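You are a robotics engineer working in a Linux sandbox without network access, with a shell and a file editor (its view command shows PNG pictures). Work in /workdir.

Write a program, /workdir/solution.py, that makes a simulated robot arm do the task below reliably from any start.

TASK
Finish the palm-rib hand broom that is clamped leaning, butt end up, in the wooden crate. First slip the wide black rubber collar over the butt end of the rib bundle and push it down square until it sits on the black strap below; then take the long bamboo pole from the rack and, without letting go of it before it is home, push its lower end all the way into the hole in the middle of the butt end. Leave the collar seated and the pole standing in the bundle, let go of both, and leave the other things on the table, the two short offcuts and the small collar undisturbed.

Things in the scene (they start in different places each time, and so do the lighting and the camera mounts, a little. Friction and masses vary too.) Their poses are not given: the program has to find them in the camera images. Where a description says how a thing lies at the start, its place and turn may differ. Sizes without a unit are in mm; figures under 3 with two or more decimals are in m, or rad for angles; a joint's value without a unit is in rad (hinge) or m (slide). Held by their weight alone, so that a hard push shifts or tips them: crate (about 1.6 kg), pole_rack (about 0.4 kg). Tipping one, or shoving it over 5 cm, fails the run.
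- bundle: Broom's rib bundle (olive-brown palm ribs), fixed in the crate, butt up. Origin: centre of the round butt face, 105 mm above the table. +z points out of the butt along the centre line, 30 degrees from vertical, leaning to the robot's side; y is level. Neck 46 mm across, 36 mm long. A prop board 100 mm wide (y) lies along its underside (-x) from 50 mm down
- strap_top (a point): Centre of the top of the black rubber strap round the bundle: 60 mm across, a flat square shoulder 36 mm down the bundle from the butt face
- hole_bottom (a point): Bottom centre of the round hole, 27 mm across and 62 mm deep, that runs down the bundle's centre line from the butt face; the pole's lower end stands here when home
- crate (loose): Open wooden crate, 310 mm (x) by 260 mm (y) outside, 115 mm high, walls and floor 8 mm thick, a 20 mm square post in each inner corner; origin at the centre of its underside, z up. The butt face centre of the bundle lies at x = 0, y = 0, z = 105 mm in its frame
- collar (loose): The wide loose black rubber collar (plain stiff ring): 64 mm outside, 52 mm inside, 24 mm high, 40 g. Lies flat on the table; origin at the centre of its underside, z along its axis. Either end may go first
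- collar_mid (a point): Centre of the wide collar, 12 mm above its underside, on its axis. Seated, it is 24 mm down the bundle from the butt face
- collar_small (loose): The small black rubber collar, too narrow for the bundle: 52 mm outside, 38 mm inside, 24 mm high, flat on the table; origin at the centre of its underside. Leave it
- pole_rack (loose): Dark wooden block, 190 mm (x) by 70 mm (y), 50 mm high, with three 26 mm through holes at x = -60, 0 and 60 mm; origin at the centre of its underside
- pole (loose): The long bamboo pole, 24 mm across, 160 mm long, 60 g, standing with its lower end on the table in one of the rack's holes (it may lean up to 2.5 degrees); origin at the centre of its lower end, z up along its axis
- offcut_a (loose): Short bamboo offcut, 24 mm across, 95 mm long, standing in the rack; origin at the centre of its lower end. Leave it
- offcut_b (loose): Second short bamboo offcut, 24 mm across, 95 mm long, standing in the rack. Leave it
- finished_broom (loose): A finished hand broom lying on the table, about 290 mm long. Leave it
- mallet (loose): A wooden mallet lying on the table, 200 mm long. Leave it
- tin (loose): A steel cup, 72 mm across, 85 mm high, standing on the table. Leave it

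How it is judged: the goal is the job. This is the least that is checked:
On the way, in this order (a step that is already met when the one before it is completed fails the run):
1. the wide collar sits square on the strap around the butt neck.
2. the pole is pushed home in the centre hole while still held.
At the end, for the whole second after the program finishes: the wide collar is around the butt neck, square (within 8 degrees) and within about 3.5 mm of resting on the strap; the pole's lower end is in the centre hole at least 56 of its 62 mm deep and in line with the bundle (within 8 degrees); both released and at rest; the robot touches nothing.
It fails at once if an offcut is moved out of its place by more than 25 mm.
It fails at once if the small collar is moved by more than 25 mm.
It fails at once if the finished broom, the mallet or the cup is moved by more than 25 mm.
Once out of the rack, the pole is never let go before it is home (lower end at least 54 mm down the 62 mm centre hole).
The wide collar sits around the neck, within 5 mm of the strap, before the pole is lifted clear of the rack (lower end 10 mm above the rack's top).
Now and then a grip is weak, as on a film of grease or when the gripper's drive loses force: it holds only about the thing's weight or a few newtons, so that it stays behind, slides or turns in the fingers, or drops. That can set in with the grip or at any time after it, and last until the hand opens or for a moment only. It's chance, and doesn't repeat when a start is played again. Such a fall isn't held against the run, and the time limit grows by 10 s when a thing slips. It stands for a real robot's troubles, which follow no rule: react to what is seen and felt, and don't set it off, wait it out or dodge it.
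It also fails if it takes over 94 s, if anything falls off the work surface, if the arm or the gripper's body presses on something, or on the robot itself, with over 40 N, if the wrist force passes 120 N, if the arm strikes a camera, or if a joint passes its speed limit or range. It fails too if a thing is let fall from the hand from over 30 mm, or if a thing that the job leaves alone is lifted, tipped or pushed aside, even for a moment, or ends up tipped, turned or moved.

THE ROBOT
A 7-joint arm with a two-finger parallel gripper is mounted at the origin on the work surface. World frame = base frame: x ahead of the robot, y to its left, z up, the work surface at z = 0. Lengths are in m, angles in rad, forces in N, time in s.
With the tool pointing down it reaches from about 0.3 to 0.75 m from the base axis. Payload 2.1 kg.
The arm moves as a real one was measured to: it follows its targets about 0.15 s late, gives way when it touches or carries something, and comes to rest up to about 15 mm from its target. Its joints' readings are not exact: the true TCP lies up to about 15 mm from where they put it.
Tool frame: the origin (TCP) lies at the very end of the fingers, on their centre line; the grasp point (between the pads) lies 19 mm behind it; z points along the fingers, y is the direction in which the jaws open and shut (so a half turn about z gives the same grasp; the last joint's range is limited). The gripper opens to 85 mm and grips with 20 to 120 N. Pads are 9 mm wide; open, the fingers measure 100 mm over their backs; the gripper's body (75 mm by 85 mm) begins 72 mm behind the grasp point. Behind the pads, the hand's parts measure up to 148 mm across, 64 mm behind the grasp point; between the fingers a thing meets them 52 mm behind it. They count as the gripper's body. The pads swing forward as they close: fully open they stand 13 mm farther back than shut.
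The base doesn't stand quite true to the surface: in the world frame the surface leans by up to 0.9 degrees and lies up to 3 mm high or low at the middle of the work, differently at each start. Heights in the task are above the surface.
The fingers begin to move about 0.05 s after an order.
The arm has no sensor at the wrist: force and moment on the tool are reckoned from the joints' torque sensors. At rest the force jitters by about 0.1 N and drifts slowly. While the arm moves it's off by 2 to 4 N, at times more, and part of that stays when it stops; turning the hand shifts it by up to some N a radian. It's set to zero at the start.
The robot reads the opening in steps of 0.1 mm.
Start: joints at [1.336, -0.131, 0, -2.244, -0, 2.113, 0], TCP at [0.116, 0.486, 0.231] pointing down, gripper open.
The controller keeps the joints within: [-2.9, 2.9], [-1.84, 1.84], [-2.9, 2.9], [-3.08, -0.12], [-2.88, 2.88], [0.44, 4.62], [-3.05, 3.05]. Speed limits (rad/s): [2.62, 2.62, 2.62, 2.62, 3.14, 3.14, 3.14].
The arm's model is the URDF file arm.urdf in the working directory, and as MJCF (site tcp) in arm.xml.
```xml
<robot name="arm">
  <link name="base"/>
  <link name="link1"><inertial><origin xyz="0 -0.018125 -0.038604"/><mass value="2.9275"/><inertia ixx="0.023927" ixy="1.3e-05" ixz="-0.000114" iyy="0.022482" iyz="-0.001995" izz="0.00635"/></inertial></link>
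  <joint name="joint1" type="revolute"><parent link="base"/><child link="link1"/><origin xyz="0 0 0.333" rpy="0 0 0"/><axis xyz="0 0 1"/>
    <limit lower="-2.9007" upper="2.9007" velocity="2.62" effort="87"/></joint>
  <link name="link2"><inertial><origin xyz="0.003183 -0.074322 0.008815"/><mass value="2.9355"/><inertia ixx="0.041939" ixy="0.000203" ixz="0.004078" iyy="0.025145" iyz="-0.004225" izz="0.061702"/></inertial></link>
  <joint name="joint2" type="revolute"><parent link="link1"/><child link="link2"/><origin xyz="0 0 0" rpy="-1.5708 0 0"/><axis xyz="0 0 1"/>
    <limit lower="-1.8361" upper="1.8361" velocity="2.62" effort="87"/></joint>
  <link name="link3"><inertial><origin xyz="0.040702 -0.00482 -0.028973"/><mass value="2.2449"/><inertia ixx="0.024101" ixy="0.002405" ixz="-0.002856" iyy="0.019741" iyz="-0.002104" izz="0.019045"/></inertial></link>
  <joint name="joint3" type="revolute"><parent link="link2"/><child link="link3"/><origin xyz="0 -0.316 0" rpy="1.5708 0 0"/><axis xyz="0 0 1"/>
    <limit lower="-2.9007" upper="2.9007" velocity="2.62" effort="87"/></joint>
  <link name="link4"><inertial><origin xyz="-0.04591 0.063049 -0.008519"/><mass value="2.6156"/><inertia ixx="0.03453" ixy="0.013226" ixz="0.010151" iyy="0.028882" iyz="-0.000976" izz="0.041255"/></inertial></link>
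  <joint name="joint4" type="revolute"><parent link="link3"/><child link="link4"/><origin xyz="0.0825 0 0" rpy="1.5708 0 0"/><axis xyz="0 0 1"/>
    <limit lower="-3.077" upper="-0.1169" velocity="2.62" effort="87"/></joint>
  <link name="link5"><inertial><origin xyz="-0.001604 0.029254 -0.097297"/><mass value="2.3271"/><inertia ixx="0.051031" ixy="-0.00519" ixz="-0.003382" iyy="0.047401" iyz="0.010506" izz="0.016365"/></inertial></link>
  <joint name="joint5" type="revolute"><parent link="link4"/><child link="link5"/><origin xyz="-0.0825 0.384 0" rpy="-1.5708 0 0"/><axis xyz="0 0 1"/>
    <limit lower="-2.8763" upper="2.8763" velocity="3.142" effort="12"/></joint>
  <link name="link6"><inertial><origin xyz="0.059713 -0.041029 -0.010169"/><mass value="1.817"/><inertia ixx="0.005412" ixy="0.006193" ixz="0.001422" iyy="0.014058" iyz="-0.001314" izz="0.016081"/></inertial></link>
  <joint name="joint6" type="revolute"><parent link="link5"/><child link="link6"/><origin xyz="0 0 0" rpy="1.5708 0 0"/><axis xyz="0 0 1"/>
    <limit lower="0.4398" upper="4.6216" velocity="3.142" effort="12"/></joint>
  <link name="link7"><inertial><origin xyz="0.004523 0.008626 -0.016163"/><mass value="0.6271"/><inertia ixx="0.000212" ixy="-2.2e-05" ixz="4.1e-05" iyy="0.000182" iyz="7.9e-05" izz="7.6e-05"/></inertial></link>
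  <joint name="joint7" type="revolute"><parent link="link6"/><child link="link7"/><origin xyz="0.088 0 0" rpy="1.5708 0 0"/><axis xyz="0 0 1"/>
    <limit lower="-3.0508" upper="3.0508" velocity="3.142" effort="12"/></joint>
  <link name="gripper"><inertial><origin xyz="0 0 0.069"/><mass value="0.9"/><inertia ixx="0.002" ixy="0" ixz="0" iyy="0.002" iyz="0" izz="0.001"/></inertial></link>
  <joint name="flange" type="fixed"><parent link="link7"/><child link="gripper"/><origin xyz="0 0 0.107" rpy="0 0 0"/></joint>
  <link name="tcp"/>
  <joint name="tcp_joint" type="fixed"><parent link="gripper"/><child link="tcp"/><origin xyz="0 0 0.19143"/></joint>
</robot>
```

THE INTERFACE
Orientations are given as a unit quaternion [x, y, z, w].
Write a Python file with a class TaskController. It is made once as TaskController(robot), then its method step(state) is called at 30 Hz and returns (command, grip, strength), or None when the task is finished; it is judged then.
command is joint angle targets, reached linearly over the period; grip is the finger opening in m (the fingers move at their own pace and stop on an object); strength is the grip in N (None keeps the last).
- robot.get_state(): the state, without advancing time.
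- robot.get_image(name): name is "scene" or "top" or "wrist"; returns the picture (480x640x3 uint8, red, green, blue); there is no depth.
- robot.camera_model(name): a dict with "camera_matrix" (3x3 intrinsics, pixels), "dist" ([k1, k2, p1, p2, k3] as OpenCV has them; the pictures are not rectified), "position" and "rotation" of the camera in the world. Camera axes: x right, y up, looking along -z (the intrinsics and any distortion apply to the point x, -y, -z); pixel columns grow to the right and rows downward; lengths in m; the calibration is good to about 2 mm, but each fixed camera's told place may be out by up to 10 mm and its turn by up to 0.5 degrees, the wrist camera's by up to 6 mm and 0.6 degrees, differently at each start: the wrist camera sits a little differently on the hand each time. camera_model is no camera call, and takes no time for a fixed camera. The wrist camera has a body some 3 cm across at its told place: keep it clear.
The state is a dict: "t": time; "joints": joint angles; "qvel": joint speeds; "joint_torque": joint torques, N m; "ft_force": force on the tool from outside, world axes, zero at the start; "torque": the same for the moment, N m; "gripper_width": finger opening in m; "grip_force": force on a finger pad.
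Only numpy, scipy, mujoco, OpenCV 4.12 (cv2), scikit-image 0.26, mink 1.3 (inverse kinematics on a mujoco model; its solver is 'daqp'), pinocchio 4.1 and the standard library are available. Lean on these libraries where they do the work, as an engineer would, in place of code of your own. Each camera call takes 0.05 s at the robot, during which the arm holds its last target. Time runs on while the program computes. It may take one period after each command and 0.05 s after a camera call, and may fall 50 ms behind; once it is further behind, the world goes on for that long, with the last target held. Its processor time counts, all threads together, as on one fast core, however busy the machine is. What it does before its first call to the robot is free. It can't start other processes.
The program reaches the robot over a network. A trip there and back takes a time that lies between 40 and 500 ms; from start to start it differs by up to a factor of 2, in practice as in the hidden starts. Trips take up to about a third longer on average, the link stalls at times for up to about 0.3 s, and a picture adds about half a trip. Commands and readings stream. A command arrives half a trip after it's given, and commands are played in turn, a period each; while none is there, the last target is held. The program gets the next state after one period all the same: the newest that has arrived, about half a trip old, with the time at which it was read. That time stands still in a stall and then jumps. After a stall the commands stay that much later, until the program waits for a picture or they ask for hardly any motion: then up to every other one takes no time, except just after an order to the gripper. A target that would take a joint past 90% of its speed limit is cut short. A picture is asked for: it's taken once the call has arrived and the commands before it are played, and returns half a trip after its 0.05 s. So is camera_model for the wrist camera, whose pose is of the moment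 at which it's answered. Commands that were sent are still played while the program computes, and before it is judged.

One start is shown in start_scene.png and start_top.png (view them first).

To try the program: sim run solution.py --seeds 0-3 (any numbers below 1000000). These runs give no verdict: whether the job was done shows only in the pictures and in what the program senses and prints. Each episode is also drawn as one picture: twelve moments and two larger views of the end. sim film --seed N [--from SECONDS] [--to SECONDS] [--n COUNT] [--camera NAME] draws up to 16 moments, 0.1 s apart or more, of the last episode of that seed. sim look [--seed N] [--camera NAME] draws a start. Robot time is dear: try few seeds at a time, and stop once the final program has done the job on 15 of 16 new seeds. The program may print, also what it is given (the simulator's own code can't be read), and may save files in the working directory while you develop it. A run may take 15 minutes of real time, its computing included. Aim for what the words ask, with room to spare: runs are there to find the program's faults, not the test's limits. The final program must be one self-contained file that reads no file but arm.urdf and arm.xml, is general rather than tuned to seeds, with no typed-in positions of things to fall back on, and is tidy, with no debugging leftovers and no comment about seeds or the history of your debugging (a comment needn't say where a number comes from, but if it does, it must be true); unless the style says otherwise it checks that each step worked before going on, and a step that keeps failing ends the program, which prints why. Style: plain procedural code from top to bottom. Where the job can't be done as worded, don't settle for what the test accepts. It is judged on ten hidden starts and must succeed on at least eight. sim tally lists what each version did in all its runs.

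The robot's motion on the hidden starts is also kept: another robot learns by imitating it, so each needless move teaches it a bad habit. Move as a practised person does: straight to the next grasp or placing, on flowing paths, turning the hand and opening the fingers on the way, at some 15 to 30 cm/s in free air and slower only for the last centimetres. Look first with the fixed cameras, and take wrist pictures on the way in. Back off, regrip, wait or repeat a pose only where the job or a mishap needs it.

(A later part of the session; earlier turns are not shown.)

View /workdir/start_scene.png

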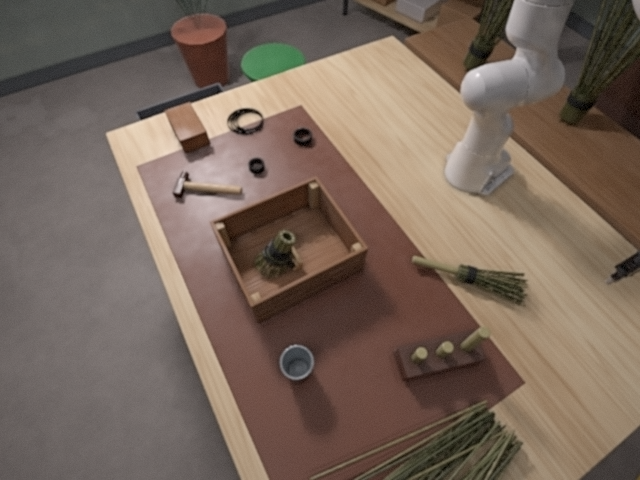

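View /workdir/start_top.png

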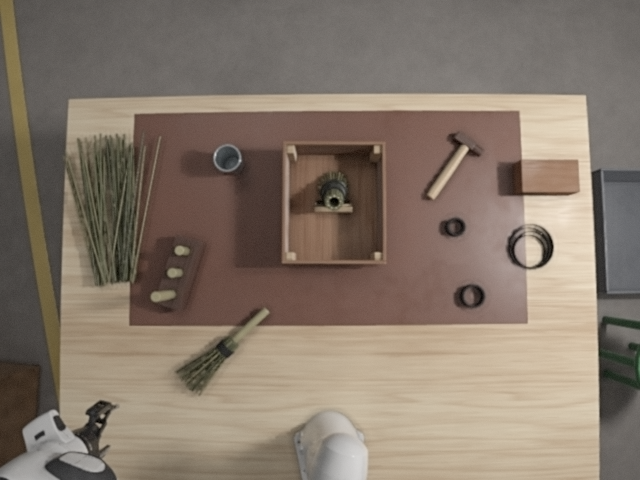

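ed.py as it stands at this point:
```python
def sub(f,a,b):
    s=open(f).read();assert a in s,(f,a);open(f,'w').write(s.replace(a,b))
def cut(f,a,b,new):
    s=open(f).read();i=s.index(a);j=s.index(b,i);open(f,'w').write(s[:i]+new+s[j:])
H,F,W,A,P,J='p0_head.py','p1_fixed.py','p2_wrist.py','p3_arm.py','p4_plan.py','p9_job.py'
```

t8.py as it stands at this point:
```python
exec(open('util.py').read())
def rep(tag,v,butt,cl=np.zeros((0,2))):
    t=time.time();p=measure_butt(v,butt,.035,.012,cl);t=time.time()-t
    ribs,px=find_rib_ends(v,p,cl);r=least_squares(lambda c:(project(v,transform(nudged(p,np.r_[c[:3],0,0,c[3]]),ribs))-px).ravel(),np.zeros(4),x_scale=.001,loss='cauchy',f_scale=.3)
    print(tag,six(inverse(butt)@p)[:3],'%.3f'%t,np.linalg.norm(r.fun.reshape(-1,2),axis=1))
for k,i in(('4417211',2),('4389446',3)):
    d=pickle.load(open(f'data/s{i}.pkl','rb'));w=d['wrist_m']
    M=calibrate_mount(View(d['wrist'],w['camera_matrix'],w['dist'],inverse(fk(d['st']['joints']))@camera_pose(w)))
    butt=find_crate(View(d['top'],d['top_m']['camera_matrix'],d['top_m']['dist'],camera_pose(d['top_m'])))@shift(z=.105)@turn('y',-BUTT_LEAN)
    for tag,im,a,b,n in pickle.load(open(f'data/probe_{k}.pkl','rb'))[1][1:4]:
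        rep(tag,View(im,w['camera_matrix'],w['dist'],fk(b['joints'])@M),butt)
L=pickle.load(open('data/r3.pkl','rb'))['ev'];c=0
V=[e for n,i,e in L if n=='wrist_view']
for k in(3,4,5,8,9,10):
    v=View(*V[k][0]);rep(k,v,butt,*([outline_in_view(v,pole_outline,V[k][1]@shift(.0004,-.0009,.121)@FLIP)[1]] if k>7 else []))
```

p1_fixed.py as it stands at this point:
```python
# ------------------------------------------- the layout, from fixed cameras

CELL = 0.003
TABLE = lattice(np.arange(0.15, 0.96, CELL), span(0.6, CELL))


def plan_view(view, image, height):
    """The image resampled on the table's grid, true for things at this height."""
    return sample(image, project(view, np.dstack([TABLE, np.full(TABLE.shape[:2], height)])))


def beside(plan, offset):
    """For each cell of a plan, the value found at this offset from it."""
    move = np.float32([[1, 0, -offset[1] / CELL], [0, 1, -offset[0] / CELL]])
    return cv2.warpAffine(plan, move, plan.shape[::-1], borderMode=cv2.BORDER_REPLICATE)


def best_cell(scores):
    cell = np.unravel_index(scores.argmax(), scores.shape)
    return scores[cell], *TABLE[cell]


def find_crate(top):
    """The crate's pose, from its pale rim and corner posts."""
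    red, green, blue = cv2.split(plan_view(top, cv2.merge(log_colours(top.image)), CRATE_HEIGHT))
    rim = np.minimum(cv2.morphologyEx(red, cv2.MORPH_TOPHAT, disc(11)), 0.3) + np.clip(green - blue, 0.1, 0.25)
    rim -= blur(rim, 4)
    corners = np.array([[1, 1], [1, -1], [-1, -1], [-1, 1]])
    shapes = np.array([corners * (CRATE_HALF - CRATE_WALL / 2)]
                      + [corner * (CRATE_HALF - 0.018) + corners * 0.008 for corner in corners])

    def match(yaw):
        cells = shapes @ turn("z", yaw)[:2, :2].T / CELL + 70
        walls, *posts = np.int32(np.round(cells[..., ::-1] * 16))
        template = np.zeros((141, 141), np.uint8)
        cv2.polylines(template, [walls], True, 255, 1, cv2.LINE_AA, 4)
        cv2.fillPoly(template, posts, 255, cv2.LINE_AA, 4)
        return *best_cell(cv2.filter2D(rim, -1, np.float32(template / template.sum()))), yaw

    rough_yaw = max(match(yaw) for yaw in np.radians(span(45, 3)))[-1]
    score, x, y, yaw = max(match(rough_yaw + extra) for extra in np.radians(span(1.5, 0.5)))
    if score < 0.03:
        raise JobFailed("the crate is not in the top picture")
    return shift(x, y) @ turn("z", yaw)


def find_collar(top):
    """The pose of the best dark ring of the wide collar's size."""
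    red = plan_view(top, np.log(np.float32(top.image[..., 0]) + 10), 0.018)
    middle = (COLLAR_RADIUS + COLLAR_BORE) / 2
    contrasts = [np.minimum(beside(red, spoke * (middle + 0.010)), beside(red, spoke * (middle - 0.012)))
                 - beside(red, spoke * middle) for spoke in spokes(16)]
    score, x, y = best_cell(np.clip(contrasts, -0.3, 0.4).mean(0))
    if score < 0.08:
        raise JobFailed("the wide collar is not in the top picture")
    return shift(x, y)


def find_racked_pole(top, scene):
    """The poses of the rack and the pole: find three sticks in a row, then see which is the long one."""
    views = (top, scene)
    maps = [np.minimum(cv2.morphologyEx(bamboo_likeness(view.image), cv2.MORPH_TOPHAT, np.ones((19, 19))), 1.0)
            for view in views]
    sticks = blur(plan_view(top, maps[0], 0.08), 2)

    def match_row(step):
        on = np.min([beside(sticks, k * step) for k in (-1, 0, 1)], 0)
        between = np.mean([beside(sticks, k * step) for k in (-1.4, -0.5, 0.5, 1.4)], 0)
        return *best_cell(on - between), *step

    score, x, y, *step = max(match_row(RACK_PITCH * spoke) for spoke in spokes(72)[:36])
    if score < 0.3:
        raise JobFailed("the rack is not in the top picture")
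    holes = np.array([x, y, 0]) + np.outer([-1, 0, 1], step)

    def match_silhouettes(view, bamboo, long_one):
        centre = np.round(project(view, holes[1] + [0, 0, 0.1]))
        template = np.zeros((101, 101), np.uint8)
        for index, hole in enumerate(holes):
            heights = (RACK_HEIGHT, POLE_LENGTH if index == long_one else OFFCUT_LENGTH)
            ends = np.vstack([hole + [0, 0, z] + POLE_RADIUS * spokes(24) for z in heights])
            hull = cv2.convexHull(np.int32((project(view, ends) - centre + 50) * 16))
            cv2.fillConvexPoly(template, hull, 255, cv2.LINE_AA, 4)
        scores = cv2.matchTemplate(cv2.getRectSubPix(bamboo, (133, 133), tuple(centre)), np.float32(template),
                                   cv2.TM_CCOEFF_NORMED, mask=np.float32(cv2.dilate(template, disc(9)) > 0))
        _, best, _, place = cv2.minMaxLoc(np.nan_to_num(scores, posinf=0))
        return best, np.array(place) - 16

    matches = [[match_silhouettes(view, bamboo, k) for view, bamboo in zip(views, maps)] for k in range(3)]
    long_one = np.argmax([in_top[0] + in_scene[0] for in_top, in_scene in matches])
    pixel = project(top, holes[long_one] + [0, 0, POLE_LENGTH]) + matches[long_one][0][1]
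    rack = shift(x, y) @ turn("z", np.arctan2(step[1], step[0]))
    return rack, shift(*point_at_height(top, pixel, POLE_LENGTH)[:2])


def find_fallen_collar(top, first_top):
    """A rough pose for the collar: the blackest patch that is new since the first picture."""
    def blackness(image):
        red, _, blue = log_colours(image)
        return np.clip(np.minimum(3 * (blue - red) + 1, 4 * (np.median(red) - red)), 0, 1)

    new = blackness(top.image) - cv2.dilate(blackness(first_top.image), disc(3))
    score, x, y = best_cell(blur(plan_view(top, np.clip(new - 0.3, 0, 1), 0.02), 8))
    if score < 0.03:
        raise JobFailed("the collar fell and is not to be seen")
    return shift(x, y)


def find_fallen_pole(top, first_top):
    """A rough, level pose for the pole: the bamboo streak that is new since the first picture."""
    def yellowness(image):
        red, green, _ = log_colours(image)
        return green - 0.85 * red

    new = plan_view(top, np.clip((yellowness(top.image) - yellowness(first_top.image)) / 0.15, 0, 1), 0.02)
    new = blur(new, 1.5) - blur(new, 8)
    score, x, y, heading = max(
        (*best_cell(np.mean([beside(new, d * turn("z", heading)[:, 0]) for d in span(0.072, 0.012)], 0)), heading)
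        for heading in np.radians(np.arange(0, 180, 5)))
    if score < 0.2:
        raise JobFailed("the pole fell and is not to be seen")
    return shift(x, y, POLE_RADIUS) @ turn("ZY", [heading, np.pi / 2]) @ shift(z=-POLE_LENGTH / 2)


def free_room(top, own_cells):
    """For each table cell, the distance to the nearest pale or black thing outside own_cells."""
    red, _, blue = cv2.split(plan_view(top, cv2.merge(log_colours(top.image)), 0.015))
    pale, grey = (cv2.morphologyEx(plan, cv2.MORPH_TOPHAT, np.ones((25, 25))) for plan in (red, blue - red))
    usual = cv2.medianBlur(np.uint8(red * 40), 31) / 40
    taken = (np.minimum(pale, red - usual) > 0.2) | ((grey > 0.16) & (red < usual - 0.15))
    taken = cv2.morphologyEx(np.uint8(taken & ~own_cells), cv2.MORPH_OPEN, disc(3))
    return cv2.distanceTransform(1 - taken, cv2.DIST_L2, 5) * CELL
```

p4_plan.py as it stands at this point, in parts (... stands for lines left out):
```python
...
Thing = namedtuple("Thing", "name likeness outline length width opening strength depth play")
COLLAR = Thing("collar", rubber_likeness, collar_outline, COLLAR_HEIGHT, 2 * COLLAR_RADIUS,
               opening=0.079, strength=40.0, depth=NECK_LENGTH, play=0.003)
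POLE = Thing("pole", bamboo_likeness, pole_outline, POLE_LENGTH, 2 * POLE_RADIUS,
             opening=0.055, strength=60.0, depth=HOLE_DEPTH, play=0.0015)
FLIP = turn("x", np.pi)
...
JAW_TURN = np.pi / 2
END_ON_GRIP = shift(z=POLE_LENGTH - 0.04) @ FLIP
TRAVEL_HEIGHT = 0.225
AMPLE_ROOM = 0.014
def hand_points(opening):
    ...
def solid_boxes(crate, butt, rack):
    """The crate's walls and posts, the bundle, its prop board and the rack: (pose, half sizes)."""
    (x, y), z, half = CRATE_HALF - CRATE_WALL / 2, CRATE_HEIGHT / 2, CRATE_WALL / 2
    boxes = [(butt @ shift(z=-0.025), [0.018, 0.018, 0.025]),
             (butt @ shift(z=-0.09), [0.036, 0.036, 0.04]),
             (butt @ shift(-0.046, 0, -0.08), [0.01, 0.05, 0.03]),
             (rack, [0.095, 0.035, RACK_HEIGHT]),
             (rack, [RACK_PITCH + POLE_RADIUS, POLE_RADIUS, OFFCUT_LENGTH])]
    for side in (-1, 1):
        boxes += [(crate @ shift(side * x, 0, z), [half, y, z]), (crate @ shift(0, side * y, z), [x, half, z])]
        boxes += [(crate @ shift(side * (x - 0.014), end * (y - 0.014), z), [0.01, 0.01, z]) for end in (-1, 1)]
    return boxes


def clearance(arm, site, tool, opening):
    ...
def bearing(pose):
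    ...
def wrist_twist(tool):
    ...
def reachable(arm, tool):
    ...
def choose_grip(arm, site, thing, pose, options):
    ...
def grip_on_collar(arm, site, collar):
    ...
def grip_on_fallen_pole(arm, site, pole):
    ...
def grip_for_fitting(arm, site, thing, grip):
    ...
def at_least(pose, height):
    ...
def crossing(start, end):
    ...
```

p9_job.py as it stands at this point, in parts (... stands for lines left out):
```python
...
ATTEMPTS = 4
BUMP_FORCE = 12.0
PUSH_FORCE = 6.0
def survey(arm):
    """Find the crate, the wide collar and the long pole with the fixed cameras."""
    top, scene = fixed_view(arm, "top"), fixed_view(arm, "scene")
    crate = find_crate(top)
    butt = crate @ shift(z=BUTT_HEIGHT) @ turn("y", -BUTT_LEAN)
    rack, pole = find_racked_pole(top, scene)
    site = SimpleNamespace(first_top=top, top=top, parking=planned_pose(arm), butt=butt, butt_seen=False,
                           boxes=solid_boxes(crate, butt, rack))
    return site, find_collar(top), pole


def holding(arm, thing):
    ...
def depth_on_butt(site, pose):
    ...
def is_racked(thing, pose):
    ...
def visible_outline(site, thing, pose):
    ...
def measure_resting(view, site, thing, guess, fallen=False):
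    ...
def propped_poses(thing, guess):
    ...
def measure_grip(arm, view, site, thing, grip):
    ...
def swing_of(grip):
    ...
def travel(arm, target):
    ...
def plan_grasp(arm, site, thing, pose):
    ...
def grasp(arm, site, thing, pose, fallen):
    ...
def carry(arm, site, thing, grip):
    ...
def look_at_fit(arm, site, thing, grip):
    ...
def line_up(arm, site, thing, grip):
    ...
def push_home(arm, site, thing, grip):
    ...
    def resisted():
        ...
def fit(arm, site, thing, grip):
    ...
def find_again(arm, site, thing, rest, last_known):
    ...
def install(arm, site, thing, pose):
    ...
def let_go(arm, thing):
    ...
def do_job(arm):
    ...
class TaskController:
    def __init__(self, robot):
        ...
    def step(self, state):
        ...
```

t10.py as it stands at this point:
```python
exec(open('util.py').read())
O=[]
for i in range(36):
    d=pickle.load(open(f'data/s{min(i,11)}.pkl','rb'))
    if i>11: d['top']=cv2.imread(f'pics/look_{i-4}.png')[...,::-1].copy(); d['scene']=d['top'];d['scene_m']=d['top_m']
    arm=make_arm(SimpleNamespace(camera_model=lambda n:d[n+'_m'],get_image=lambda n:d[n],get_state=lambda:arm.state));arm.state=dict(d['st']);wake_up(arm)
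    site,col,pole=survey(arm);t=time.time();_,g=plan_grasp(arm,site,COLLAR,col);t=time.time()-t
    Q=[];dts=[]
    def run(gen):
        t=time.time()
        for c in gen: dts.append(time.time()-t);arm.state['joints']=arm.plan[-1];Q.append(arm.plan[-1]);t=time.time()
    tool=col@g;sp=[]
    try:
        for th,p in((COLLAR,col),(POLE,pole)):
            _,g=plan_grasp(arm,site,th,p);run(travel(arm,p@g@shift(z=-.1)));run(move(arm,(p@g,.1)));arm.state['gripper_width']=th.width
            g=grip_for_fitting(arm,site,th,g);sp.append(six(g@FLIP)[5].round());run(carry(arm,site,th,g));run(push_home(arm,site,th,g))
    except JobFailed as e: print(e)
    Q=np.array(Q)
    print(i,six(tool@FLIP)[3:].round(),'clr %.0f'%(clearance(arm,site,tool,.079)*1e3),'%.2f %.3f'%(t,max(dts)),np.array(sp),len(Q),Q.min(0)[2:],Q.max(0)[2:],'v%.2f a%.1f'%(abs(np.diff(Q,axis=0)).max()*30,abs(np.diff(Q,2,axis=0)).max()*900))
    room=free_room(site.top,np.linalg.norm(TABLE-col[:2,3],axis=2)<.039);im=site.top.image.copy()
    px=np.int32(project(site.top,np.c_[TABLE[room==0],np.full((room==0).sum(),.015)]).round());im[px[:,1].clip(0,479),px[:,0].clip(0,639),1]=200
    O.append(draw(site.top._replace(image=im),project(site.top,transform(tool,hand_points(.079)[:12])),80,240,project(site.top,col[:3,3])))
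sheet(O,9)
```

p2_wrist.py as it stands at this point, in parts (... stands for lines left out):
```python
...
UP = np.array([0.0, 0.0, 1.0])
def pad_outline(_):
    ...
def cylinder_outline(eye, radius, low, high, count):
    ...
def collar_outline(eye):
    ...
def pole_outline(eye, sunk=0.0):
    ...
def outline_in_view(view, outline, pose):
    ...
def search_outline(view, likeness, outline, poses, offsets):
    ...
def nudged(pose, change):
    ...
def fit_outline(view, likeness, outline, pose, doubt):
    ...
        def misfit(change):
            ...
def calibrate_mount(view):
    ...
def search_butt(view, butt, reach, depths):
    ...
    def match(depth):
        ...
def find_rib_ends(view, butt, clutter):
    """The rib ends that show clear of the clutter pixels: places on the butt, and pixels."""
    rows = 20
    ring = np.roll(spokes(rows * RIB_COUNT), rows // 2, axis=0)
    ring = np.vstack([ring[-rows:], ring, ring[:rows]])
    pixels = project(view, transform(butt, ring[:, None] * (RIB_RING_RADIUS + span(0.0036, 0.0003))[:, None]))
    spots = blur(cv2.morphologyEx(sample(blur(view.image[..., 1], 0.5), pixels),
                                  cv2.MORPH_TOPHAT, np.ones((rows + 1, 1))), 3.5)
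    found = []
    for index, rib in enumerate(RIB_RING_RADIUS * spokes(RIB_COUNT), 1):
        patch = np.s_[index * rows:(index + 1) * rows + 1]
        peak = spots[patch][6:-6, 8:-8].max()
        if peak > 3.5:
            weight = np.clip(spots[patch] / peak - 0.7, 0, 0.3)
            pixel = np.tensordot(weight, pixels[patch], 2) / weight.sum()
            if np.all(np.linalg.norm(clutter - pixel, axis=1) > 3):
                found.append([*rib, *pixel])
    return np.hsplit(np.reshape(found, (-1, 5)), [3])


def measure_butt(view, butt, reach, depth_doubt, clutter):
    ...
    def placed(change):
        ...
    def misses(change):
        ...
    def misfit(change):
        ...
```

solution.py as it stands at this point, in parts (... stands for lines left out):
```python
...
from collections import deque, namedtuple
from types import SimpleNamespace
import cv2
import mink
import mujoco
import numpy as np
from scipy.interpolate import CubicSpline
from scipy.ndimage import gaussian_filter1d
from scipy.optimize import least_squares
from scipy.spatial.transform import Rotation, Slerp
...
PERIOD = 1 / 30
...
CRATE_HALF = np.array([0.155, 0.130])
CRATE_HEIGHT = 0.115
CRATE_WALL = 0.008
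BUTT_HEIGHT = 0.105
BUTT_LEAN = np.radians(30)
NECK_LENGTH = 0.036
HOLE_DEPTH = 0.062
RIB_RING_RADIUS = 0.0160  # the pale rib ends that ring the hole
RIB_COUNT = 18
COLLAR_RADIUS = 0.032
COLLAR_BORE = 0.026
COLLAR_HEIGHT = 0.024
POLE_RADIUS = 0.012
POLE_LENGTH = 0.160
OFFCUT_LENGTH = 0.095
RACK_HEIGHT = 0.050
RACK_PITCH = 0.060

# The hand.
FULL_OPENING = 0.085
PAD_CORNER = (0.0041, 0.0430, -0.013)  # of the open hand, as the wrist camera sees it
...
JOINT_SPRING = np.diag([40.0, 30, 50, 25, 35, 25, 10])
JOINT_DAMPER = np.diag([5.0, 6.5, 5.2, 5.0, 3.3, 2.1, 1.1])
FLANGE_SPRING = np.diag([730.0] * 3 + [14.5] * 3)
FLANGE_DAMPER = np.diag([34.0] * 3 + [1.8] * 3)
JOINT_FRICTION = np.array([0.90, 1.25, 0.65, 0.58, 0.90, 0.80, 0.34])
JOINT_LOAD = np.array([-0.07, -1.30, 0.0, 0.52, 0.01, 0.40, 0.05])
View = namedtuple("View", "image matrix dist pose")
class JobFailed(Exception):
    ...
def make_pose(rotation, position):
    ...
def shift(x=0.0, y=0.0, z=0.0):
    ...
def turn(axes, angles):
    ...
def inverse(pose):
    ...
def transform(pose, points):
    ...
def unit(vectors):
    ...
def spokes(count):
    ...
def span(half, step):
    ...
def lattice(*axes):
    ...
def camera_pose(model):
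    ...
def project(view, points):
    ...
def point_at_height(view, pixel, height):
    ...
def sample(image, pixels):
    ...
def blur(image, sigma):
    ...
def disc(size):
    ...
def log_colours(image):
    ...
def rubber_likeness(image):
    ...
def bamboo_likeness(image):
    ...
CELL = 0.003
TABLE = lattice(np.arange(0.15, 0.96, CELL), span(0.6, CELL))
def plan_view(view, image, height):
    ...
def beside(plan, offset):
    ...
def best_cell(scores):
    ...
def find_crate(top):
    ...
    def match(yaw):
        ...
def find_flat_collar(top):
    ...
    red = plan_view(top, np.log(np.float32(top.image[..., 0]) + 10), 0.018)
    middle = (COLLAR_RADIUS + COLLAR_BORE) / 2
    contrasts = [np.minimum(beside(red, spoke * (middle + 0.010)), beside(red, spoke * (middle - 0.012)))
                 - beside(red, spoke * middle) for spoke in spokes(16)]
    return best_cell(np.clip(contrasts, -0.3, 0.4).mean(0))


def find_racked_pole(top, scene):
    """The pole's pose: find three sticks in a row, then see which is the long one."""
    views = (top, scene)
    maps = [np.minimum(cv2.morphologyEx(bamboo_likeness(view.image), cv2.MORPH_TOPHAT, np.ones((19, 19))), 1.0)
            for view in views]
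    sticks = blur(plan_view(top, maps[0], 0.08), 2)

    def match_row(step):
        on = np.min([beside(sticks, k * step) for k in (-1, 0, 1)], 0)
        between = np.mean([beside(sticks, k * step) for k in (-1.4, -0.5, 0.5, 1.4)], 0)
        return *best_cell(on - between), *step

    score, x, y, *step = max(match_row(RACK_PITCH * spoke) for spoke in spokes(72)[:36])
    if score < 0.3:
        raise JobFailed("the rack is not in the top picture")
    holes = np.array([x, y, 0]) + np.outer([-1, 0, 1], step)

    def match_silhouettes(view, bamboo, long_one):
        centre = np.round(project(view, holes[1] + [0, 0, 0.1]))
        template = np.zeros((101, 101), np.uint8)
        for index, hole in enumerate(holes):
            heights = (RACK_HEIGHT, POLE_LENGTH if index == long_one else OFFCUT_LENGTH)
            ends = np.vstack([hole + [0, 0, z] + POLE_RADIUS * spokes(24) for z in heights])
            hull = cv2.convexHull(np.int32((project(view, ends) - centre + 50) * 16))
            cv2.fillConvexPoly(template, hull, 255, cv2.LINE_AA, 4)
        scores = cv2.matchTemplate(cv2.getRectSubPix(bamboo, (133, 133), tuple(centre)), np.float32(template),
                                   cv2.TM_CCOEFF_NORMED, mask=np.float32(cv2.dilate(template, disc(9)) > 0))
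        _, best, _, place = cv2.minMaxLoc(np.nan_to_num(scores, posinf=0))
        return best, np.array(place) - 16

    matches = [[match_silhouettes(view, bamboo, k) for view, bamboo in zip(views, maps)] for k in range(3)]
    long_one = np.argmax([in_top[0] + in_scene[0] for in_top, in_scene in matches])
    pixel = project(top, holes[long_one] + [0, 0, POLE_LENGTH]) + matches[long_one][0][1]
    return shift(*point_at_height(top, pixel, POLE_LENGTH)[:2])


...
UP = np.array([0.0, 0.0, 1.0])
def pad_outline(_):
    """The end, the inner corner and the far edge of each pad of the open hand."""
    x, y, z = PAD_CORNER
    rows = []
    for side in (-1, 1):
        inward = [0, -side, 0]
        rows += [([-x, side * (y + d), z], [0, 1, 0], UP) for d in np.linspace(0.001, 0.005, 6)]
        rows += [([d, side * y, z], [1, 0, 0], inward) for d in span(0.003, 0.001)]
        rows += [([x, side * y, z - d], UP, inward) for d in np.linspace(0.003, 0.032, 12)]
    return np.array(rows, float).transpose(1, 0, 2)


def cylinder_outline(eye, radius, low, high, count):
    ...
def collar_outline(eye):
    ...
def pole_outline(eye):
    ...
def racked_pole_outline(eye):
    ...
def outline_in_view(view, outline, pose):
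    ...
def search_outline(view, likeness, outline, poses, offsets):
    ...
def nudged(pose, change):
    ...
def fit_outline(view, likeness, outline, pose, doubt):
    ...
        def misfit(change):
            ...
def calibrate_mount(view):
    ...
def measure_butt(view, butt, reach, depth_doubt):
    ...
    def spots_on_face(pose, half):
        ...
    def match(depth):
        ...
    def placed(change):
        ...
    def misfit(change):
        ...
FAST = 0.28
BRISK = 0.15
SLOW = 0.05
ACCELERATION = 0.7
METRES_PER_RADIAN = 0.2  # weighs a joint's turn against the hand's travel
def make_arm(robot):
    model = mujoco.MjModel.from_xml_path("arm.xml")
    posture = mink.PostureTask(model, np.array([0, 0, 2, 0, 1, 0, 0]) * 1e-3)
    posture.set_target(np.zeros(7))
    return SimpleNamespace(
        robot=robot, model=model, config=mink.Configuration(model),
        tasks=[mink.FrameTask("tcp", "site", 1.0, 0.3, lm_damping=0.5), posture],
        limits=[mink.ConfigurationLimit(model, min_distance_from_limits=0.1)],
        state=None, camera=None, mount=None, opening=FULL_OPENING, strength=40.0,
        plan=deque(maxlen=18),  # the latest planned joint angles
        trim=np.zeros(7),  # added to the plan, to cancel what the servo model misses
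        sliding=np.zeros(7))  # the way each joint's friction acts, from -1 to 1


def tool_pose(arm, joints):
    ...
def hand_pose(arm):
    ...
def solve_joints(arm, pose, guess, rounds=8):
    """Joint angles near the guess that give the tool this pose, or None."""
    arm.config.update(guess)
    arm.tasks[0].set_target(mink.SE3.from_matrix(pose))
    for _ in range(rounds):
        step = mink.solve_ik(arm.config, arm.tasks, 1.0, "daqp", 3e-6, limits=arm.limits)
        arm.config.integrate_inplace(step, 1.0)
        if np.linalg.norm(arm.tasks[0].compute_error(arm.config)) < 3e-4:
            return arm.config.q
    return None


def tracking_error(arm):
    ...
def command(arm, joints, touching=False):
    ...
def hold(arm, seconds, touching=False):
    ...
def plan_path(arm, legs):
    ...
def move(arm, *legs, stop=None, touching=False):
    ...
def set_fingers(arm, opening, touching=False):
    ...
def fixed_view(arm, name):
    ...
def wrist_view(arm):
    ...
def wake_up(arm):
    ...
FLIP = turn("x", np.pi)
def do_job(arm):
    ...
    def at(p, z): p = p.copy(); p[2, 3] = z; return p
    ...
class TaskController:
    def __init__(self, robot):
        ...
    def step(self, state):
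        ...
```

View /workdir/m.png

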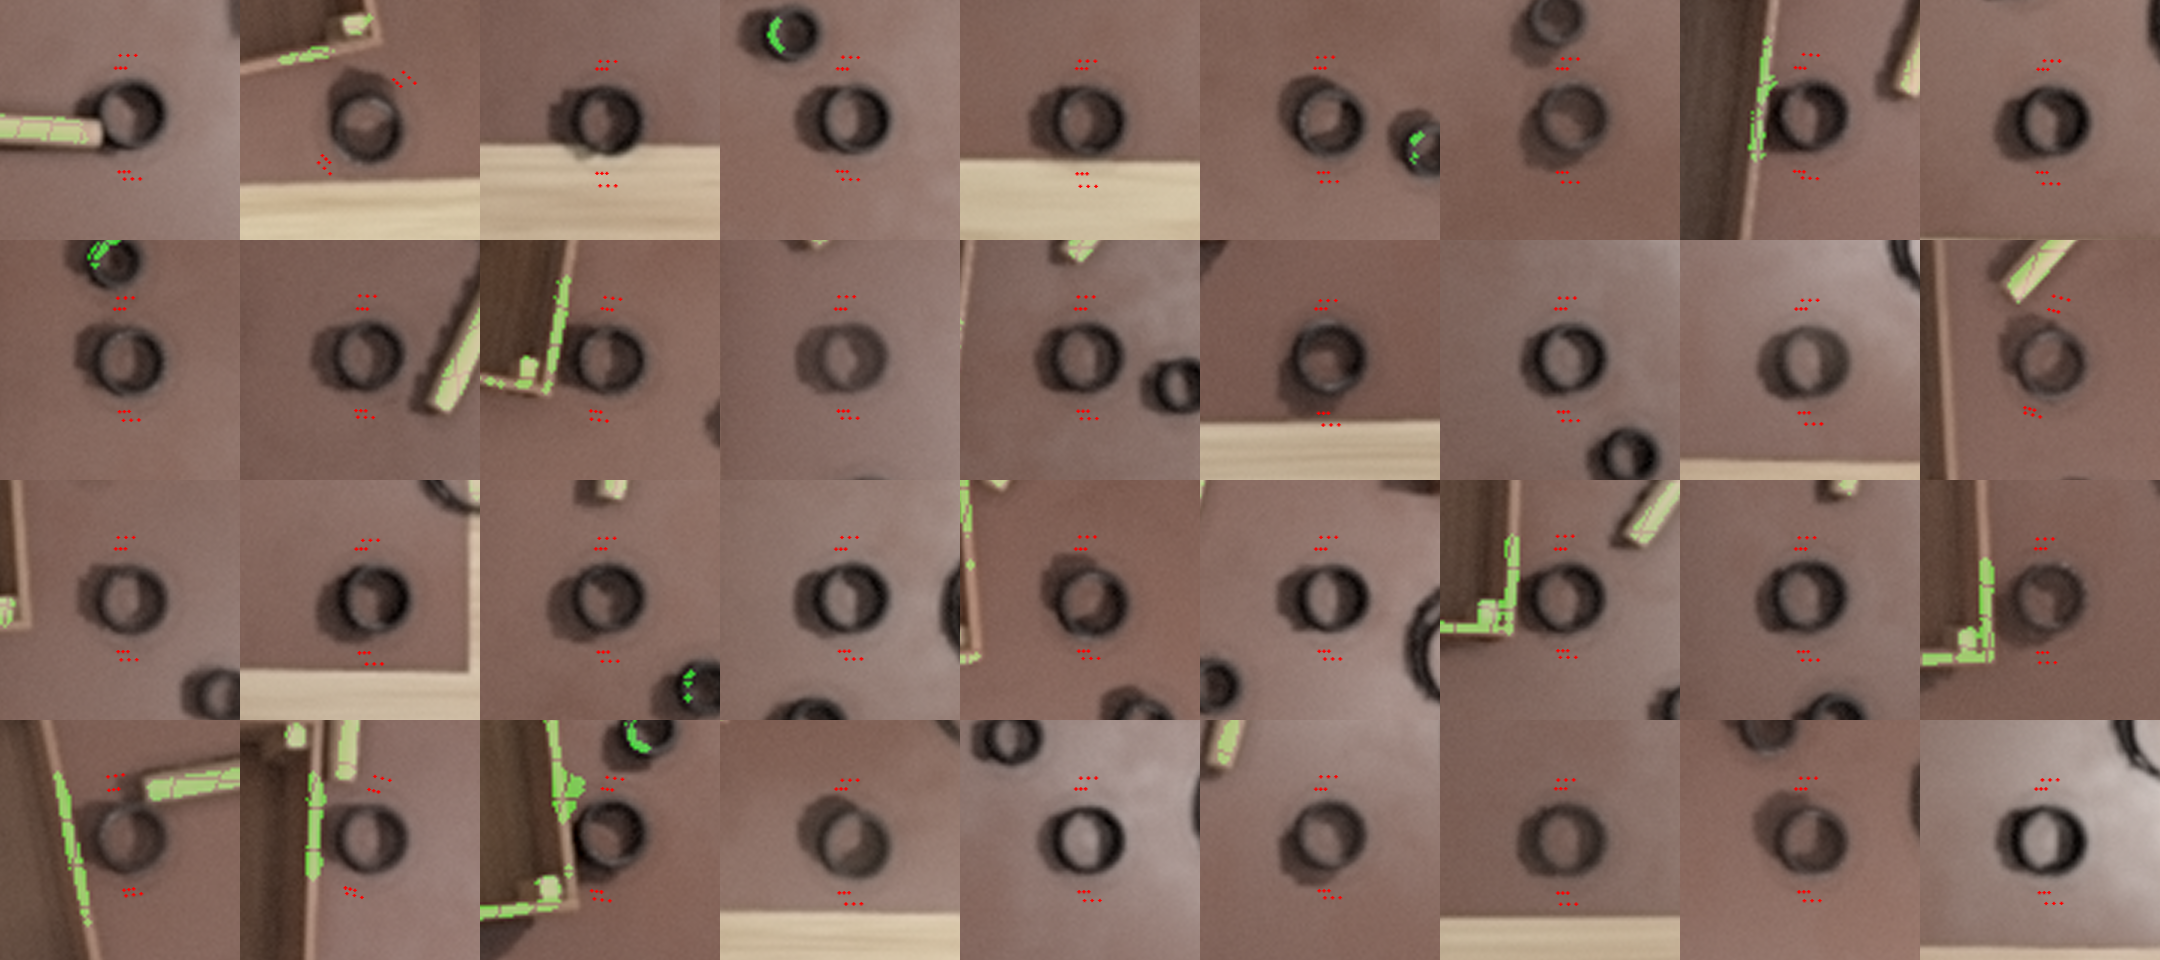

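```bash
cd /workdir; python3 - <<'E'
from ed import *
cut(A,"    return SimpleNamespace(\n        robot","        limits=",'''    posture = mink.PostureTask(model, np.array([0, 0, 2, 0, 1, 0, 0]) * 1e-3)
    posture.set_target(np.zeros(7))
    return SimpleNamespace(
        robot=robot, model=model, config=mink.Configuration(model),
        tasks=[mink.FrameTask("tcp", "site", 1.0, 0.3), posture],
''')
sub(A,'"daqp",','"daqp", 2e-6,')
sub(A,"integrate_inplace(step, 1.0)","integrate_inplace(step, 0.3 / max(abs(step).max(), 0.3))")
sub(A,"    for _ in range(rounds):","    for done in range(rounds):");sub(A,"if np.linalg.norm(arm.tasks","if done >= 2 and np.linalg.norm(arm.tasks")
cut(F,"def find_collar(","def find_racked_pole",'''def find_collars(top, crate):
    """The poses of the wide and the small collar: dark rings outside the crate."""
    red = plan_view(top, np.log(np.float32(top.image[..., 0]) + 10), 0.018)
    allowed = np.any(abs((TABLE - crate[:2, 3]) @ crate[:2, :2]) > CRATE_HALF, axis=2)
    poses = []
    for radius in (COLLAR_RADIUS, SMALL_COLLAR_RADIUS):
        contrasts = [np.minimum(beside(red, spoke * (radius + 0.007)), beside(red, spoke * (radius - 0.015)))
                     - beside(red, spoke * (radius - 0.003)) for spoke in spokes(16)]
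        score, x, y = best_cell(np.clip(contrasts, -0.3, 0.25).mean(0) * allowed)
        if score < 0.07 and not poses:
            raise JobFailed("the wide collar is not in the top picture")
        poses.append(shift(x, y))
        allowed &= np.linalg.norm(TABLE - [x, y], axis=2) > 0.05
    return poses


''')
cut(F,'    """For each table cell, the dis',"    taken = cv2.morph",'''    """For each table cell, the distance to the nearest pale thing outside own_cells."""
    red = plan_view(top, log_colours(top.image)[0], 0.015)
    usual = cv2.medianBlur(np.uint8(red * 40), 31) / 40
    taken = np.minimum(cv2.morphologyEx(red, cv2.MORPH_TOPHAT, np.ones((25, 25))), red - usual) > 0.2
''')
sub(H,"POLE_RADIUS","SMALL_COLLAR_RADIUS = 0.026\nPOLE_RADIUS")
sub(P,'''rack):
    """The crate's walls and posts, the bundle, its prop board and the rack: (pose, half sizes)."""''','''rack, small_collar):
    """Boxes (pose, half sizes) for the bundle, its prop board, the rack, the small collar and the crate."""''')
sub(P,"    for side in (-1, 1):\n        boxes","    boxes += [(small_collar @ turn(\"z\", yaw), [0.022, 0.022, COLLAR_HEIGHT]) for yaw in (0, np.pi / 4)]\n    for side in (-1, 1):\n        boxes")
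sub(J,"rack))\n    return site, find_collar(top), pole","rack, small_collar))\n    return site, collar, pole")
sub(J,"    rack, pole = ","    collar, small_collar = find_collars(top, crate)\n    rack, pole = ")
sub('t10.py',"transform(tool,hand_points(.079)[:12])),80","np.vstack([transform(tool,hand_points(.079)[:12]),site.boxes[5][0][:3,3]])),170")
cut(W,'    pixels = project(view, transform(butt, ring','    found = []','''    pixels = project(view, transform(butt, ring[:, None] * (RIB_RING_RADIUS + span(0.0036, 0.0003))[:, None]))
    red = sample(blur(view.image[..., 0], 0.4), pixels)
    gaps = cv2.morphologyEx(red[:, 10:15].mean(1, keepdims=True), cv2.MORPH_OPEN, np.ones((rows + 1, 1)))
    spots = blur(np.maximum(red - gaps, 0), 1.0)
    window = np.linalg.norm(lattice(span(10, 1), span(12, 1)), axis=2) < 10
''')
sub(W,"/ peak - 0.7, 0, 0.3)","/ peak - 0.4, 0, 0.3) * window");sub(W,"peak > 3.5","peak > 6")
E
python3 t8.py; python3 t10.py
```

View /workdir/m.png

```text
far [ 4.53 -1.42  1.55] 0.026 [0.2  0.13 0.17 0.05 0.53 1.06 0.03 0.25 0.14 0.07 0.05 0.2  0.24 0.07 0.22 0.18 0.21 0.3 ]
near [1.52 1.06 2.77] 0.026 [0.39 0.26 0.48 0.13 0.69 2.31 0.06 0.5  0.11 0.08 0.15 0.24 0.38 0.18 0.23 0.14 0.27 0.47]
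far2 [ 4.36 -0.65  1.29] 0.025 [0.18 0.1  0.22 0.09 0.54 1.68 0.09 0.31 0.13 0.08 0.1  0.14 0.31 0.08 0.22 0.14 0.23 0.56]
far [12.6   3.11 -4.26] 0.026 [0.18 0.32 0.25 0.17 0.54 1.35 0.12 0.48 0.11 0.07 0.17 0.07 0.2  0.13 0.16 0.04 0.2  0.41]
near [11.25  6.24 -2.88] 0.026 [0.36 0.51 0.45 0.28 0.59 1.42 0.16 0.35 0.15 0.2  0.24 0.17 0.35 0.04 0.21 0.1  0.16 0.67]
far2 [12.41  3.53 -3.9 ] 0.027 [0.16 0.12 0.21 0.15 0.77 1.79 0.03 0.24 0.16 0.05 0.21 0.11 0.21 0.07 0.22 0.03 0.17 0.38]
3 [11.15  7.6  -2.79] 0.027 [0.69 0.66 0.7  0.23 0.59 1.41 0.16 0.51 0.21 0.24 0.32 0.16 0.44 0.1  0.24 0.13 0.25 0.82]
4 [ 9.62  7.06 -1.77] 0.027 [0.82 1.06 1.05 0.88 0.13 1.45 0.1  0.71 0.2  0.58 0.34 0.2  1.1  0.36 0.49 2.86 0.27 1.6 ]
5 [ 9.73  7.08 -1.97] 0.026 [0.64 0.89 0.79 0.47 0.83 1.69 0.19 0.72 0.1  0.45 0.48 0.2  1.18 0.69 0.84 0.34 0.31 1.31]
8 [13.55  3.66 -5.46] 0.027 [1.71 0.11 0.36 0.15 0.07 0.17 0.1  0.23 0.09 0.16 0.17 0.11]
9 [12.32  4.26 -1.78] 0.027 [0.21 1.15 0.19 0.25 0.2  0.14 0.24 0.43 0.32 0.31 0.14 1.59]
10 [12.35  5.17 -2.73] 0.029 [0.08 0.83 0.08 0.27 1.04 0.18 0.24 0.11 1.17]
0 [-0. -0. 90.] clr 88 0.02 0.026 [90. 90.] 654 [-0.11 -2.69 -1.36  1.9  -2.13] [ 0.09 -1.44  0.06  3.05  0.01] v1.40 a6.6
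the arm cannot reach [ 0.56 -0.06  0.08]
1 [-0. -0. 45.] clr 14 0.03 0.018 [75.] 237 [-0.11 -2.75 -0.01  2.09 -2.54] [ 0.   -2.24  1.    2.99 -0.  ] v1.16 a4.7
the arm cannot reach [ 0.54 -0.    0.13]
2 [-0. -0. 90.] clr 116 0.02 0.020 [90.] 252 [-0.01 -2.81 -0.73  2.08 -2.24] [ 0.13 -2.24  0.09  3.13 -0.  ] v1.13 a3.4
the arm cannot reach [0.51 0.01 0.12]
3 [-0. -0. 90.] clr 28 0.02 0.023 [90.] 266 [-0.12 -2.88 -0.    2.08 -2.18] [ 0.01 -1.75  0.21  3.19 -0.  ] v0.96 a7.8
4 [-0. -0. 90.] clr 80 0.02 0.021 [90. 90.] 649 [-0.06 -2.68 -0.05  1.92 -2.81] [ 0.25 -1.5   0.95  3.06 -0.  ] v1.40 a5.6
5 [-0. -0. 90.] clr 58 0.02 0.021 [90. 90.] 641 [-0.37 -2.57 -0.89  2.05 -2.04] [ 0.06 -2.12  0.05  3.15 -0.  ] v1.16 a10.2
6 [-0. -0. 75.] clr 14 0.02 0.023 [90. 90.] 620 [-0.17 -2.61 -0.34  2.06 -1.96] [ 0.02 -1.92  0.09  3.15 -0.  ] v0.93 a6.2
7 [ 9. -9. 90.] clr 22 0.03 0.022 [90. 90.] 603 [-0.05 -2.71 -0.11  1.95 -2.94] [ 0.11 -1.65  1.39  3.13 -0.  ] v1.40 a5.9
the arm cannot reach [0.55 0.05 0.12]
8 [-0. -0. 90.] clr 53 0.02 0.023 [90.] 277 [-0.06 -2.76 -0.    2.09 -2.35] [ 0.   -2.08  0.34  3.16 -0.  ] v0.82 a7.8
9 [-0. -0. 82.] clr 14 0.02 0.021 [90. 90.] 661 [-0.03 -2.74 -0.15  1.99 -2.02] [ 0.2  -1.71  0.44  3.31 -0.  ] v1.47 a18.6
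the arm cannot reach [0.62 0.05 0.08]
10 [-0. -0. 90.] clr 98 0.02 0.020 [90.] 253 [-0.02 -2.6  -0.78  2.07 -1.91] [ 0.04 -1.63  0.03  3.05 -0.  ] v1.18 a6.4
11 [-0. -0. 82.] clr 12 0.03 0.020 [90. 90.] 610 [-0.32 -2.61 -0.56  2.02 -1.82] [ 0.04 -1.88  0.03  3.24 -0.  ] v1.47 a14.7
12 [-0. -0. 90.] clr 94 0.02 0.021 [90. 90.] 649 [-0.03 -2.74 -0.09  1.8  -2.05] [ 0.2  -1.17  0.44  3.31 -0.  ] v1.47 a18.5
13 [-0. -0. 90.] clr 55 0.02 0.020 [90. 90.] 604 [-0.23 -2.57 -0.43  2.07 -2.02] [ 0.03 -1.97  0.06  3.19 -0.  ] v1.24 a11.2
the arm cannot reach [ 0.63 -0.1   0.07]
14 [-0. -0. 90.] clr 77 0.02 0.021 [90.] 250 [-0.04 -2.62 -0.01  2.1  -2.57] [ 0.04 -2.24  0.81  2.99 -0.  ] v0.87 a3.1
15 [-0. -0. 90.] clr 26 0.02 0.022 [90. 90.] 619 [-0.24 -2.59 -0.93  1.95 -2.14] [ 0.06 -1.63  0.05  3.04 -0.  ] v1.20 a5.0
the arm cannot reach [0.54 0.05 0.13]
16 [-0. -0. 90.] clr 137 0.02 0.022 [90.] 286 [-0.02 -2.8  -0.62  2.09 -2.42] [ 0.11 -2.14  0.17  3.14 -0.  ] v1.03 a3.4
the arm cannot reach [ 0.59 -0.01  0.11]
17 [-0. -0. 82.] clr 56 0.02 0.021 [90.] 346 [-0.03 -2.64 -0.1   2.1  -2.1 ] [ 0.24 -1.82  0.51  3.3  -0.  ] v1.10 a4.9
18 [-0. -0. 90.] clr 54 0.02 0.020 [90. 90.] 604 [-0.03 -2.63 -0.06  1.98 -2.09] [ 0.21 -1.67  0.47  3.25 -0.  ] v1.35 a18.9
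19 [-0. -0. 90.] clr 110 0.02 0.022 [90. 90.] 648 [-0.21 -2.65 -0.46  1.98 -2.44] [ 0.02 -1.74  0.14  3.1  -0.  ] v0.94 a5.9
20 [-0. -0. 90.] clr 107 0.02 0.020 [90. 90.] 712 [-0.45 -2.65 -0.78  2.02 -2.13] [ 0.05 -1.88  0.11  3.26 -0.  ] v1.55 a13.6
21 [-0. -0. 90.] clr 38 0.02 0.022 [90. 90.] 705 [-0.04 -2.67 -0.11  2.06 -2.24] [ 0.35 -1.67  0.61  3.27 -0.  ] v1.52 a16.5
22 [-0. -0. 90.] clr 37 0.02 0.021 [90. 90.] 696 [-0.05 -2.6  -0.09  2.06 -2.34] [ 0.37 -1.85  0.65  3.22 -0.  ] v1.42 a16.3
23 [-0. -0. 90.] clr 73 0.02 0.022 [90. 90.] 642 [-0.13 -2.63 -0.24  2.06 -2.19] [ 0.03 -1.77  0.15  3.25 -0.  ] v1.09 a9.7
24 [-0. -0. 90.] clr 20 0.02 0.019 [90. 90.] 616 [-0.01 -2.56 -0.15  1.91 -1.94] [ 0.02 -1.45  0.08  3.11 -0.  ] v1.16 a5.0
the arm cannot reach [ 0.55 -0.04  0.13]
25 [-0. -0. 90.] clr 29 0.02 0.021 [90.] 246 [-0.01 -2.73 -0.33  2.1  -2.11] [ 0.05 -2.06  0.11  3.16 -0.  ] v1.06 a4.9
the arm cannot reach [ 0.51 -0.02  0.13]
26 [-0. -0. 90.] clr 19 0.02 0.019 [90.] 230 [-0.19 -2.87 -0.    2.11 -2.02] [ 0.   -2.24  0.4   3.18 -0.  ] v1.16 a5.1
27 [-0. -0. 98.] clr 18 0.02 0.018 [90. 90.] 668 [-0.05 -2.67 -0.11  1.87 -2.33] [ 0.41 -1.35  0.71  3.26 -0.  ] v1.48 a16.9
the arm cannot reach [ 0.5  -0.11  0.14]
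28 [-0. -0. 75.] clr 19 0.02 0.021 [90.] 252 [-0.18 -2.83 -0.    2.09 -2.4 ] [ 0.   -1.78  0.77  3.13 -0.  ] v1.39 a5.1
the arm cannot reach [ 0.58 -0.1   0.09]
29 [-0. -0. 82.] clr 12 0.03 0.021 [90.] 241 [-0.07 -2.63 -0.    2.1  -2.66] [ 0.   -2.09  0.91  3.01 -0.  ] v1.08 a4.6
30 [-0. -0. 90.] clr 117 0.02 0.021 [90. 90.] 710 [-0.06 -2.64 -0.05  2.03 -2.55] [ 0.39 -1.89  0.78  3.16 -0.  ] v1.40 a11.0
the arm cannot reach [0.56 0.07 0.11]
31 [-0. -0. 90.] clr 41 0.02 0.022 [90.] 279 [-0.01 -2.73 -0.83  2.1  -2.22] [ 0.1  -1.97  0.11  3.09 -0.  ] v1.12 a3.9
32 [-0. -0. 90.] clr 78 0.02 0.024 [90. 90.] 655 [-0.06 -2.76 -1.48  1.92 -2.16] [ 0.12 -1.48  0.07  3.01  0.17] v1.40 a6.7
33 [-0. -0. 90.] clr 135 0.02 0.020 [90. 90.] 604 [-0.12 -2.63 -0.25  2.05 -2.13] [ 0.02 -2.05  0.09  3.16 -0.  ] v0.91 a5.5
the arm cannot reach [0.52 0.07 0.14]
34 [-0. -0. 90.] clr 31 0.02 0.023 [90.] 271 [-0.01 -2.81 -0.43  2.1  -2.22] [ 0.13 -1.99  0.16  3.17 -0.  ] v0.99 a3.9
35 [-0. -0. 90.] clr 87 0.02 0.023 [90. 90.] 740 [-0.05 -2.65 -0.12  2.06 -2.4 ] [ 0.39 -2.07  0.66  3.25 -0.  ] v1.50 a16.5
```

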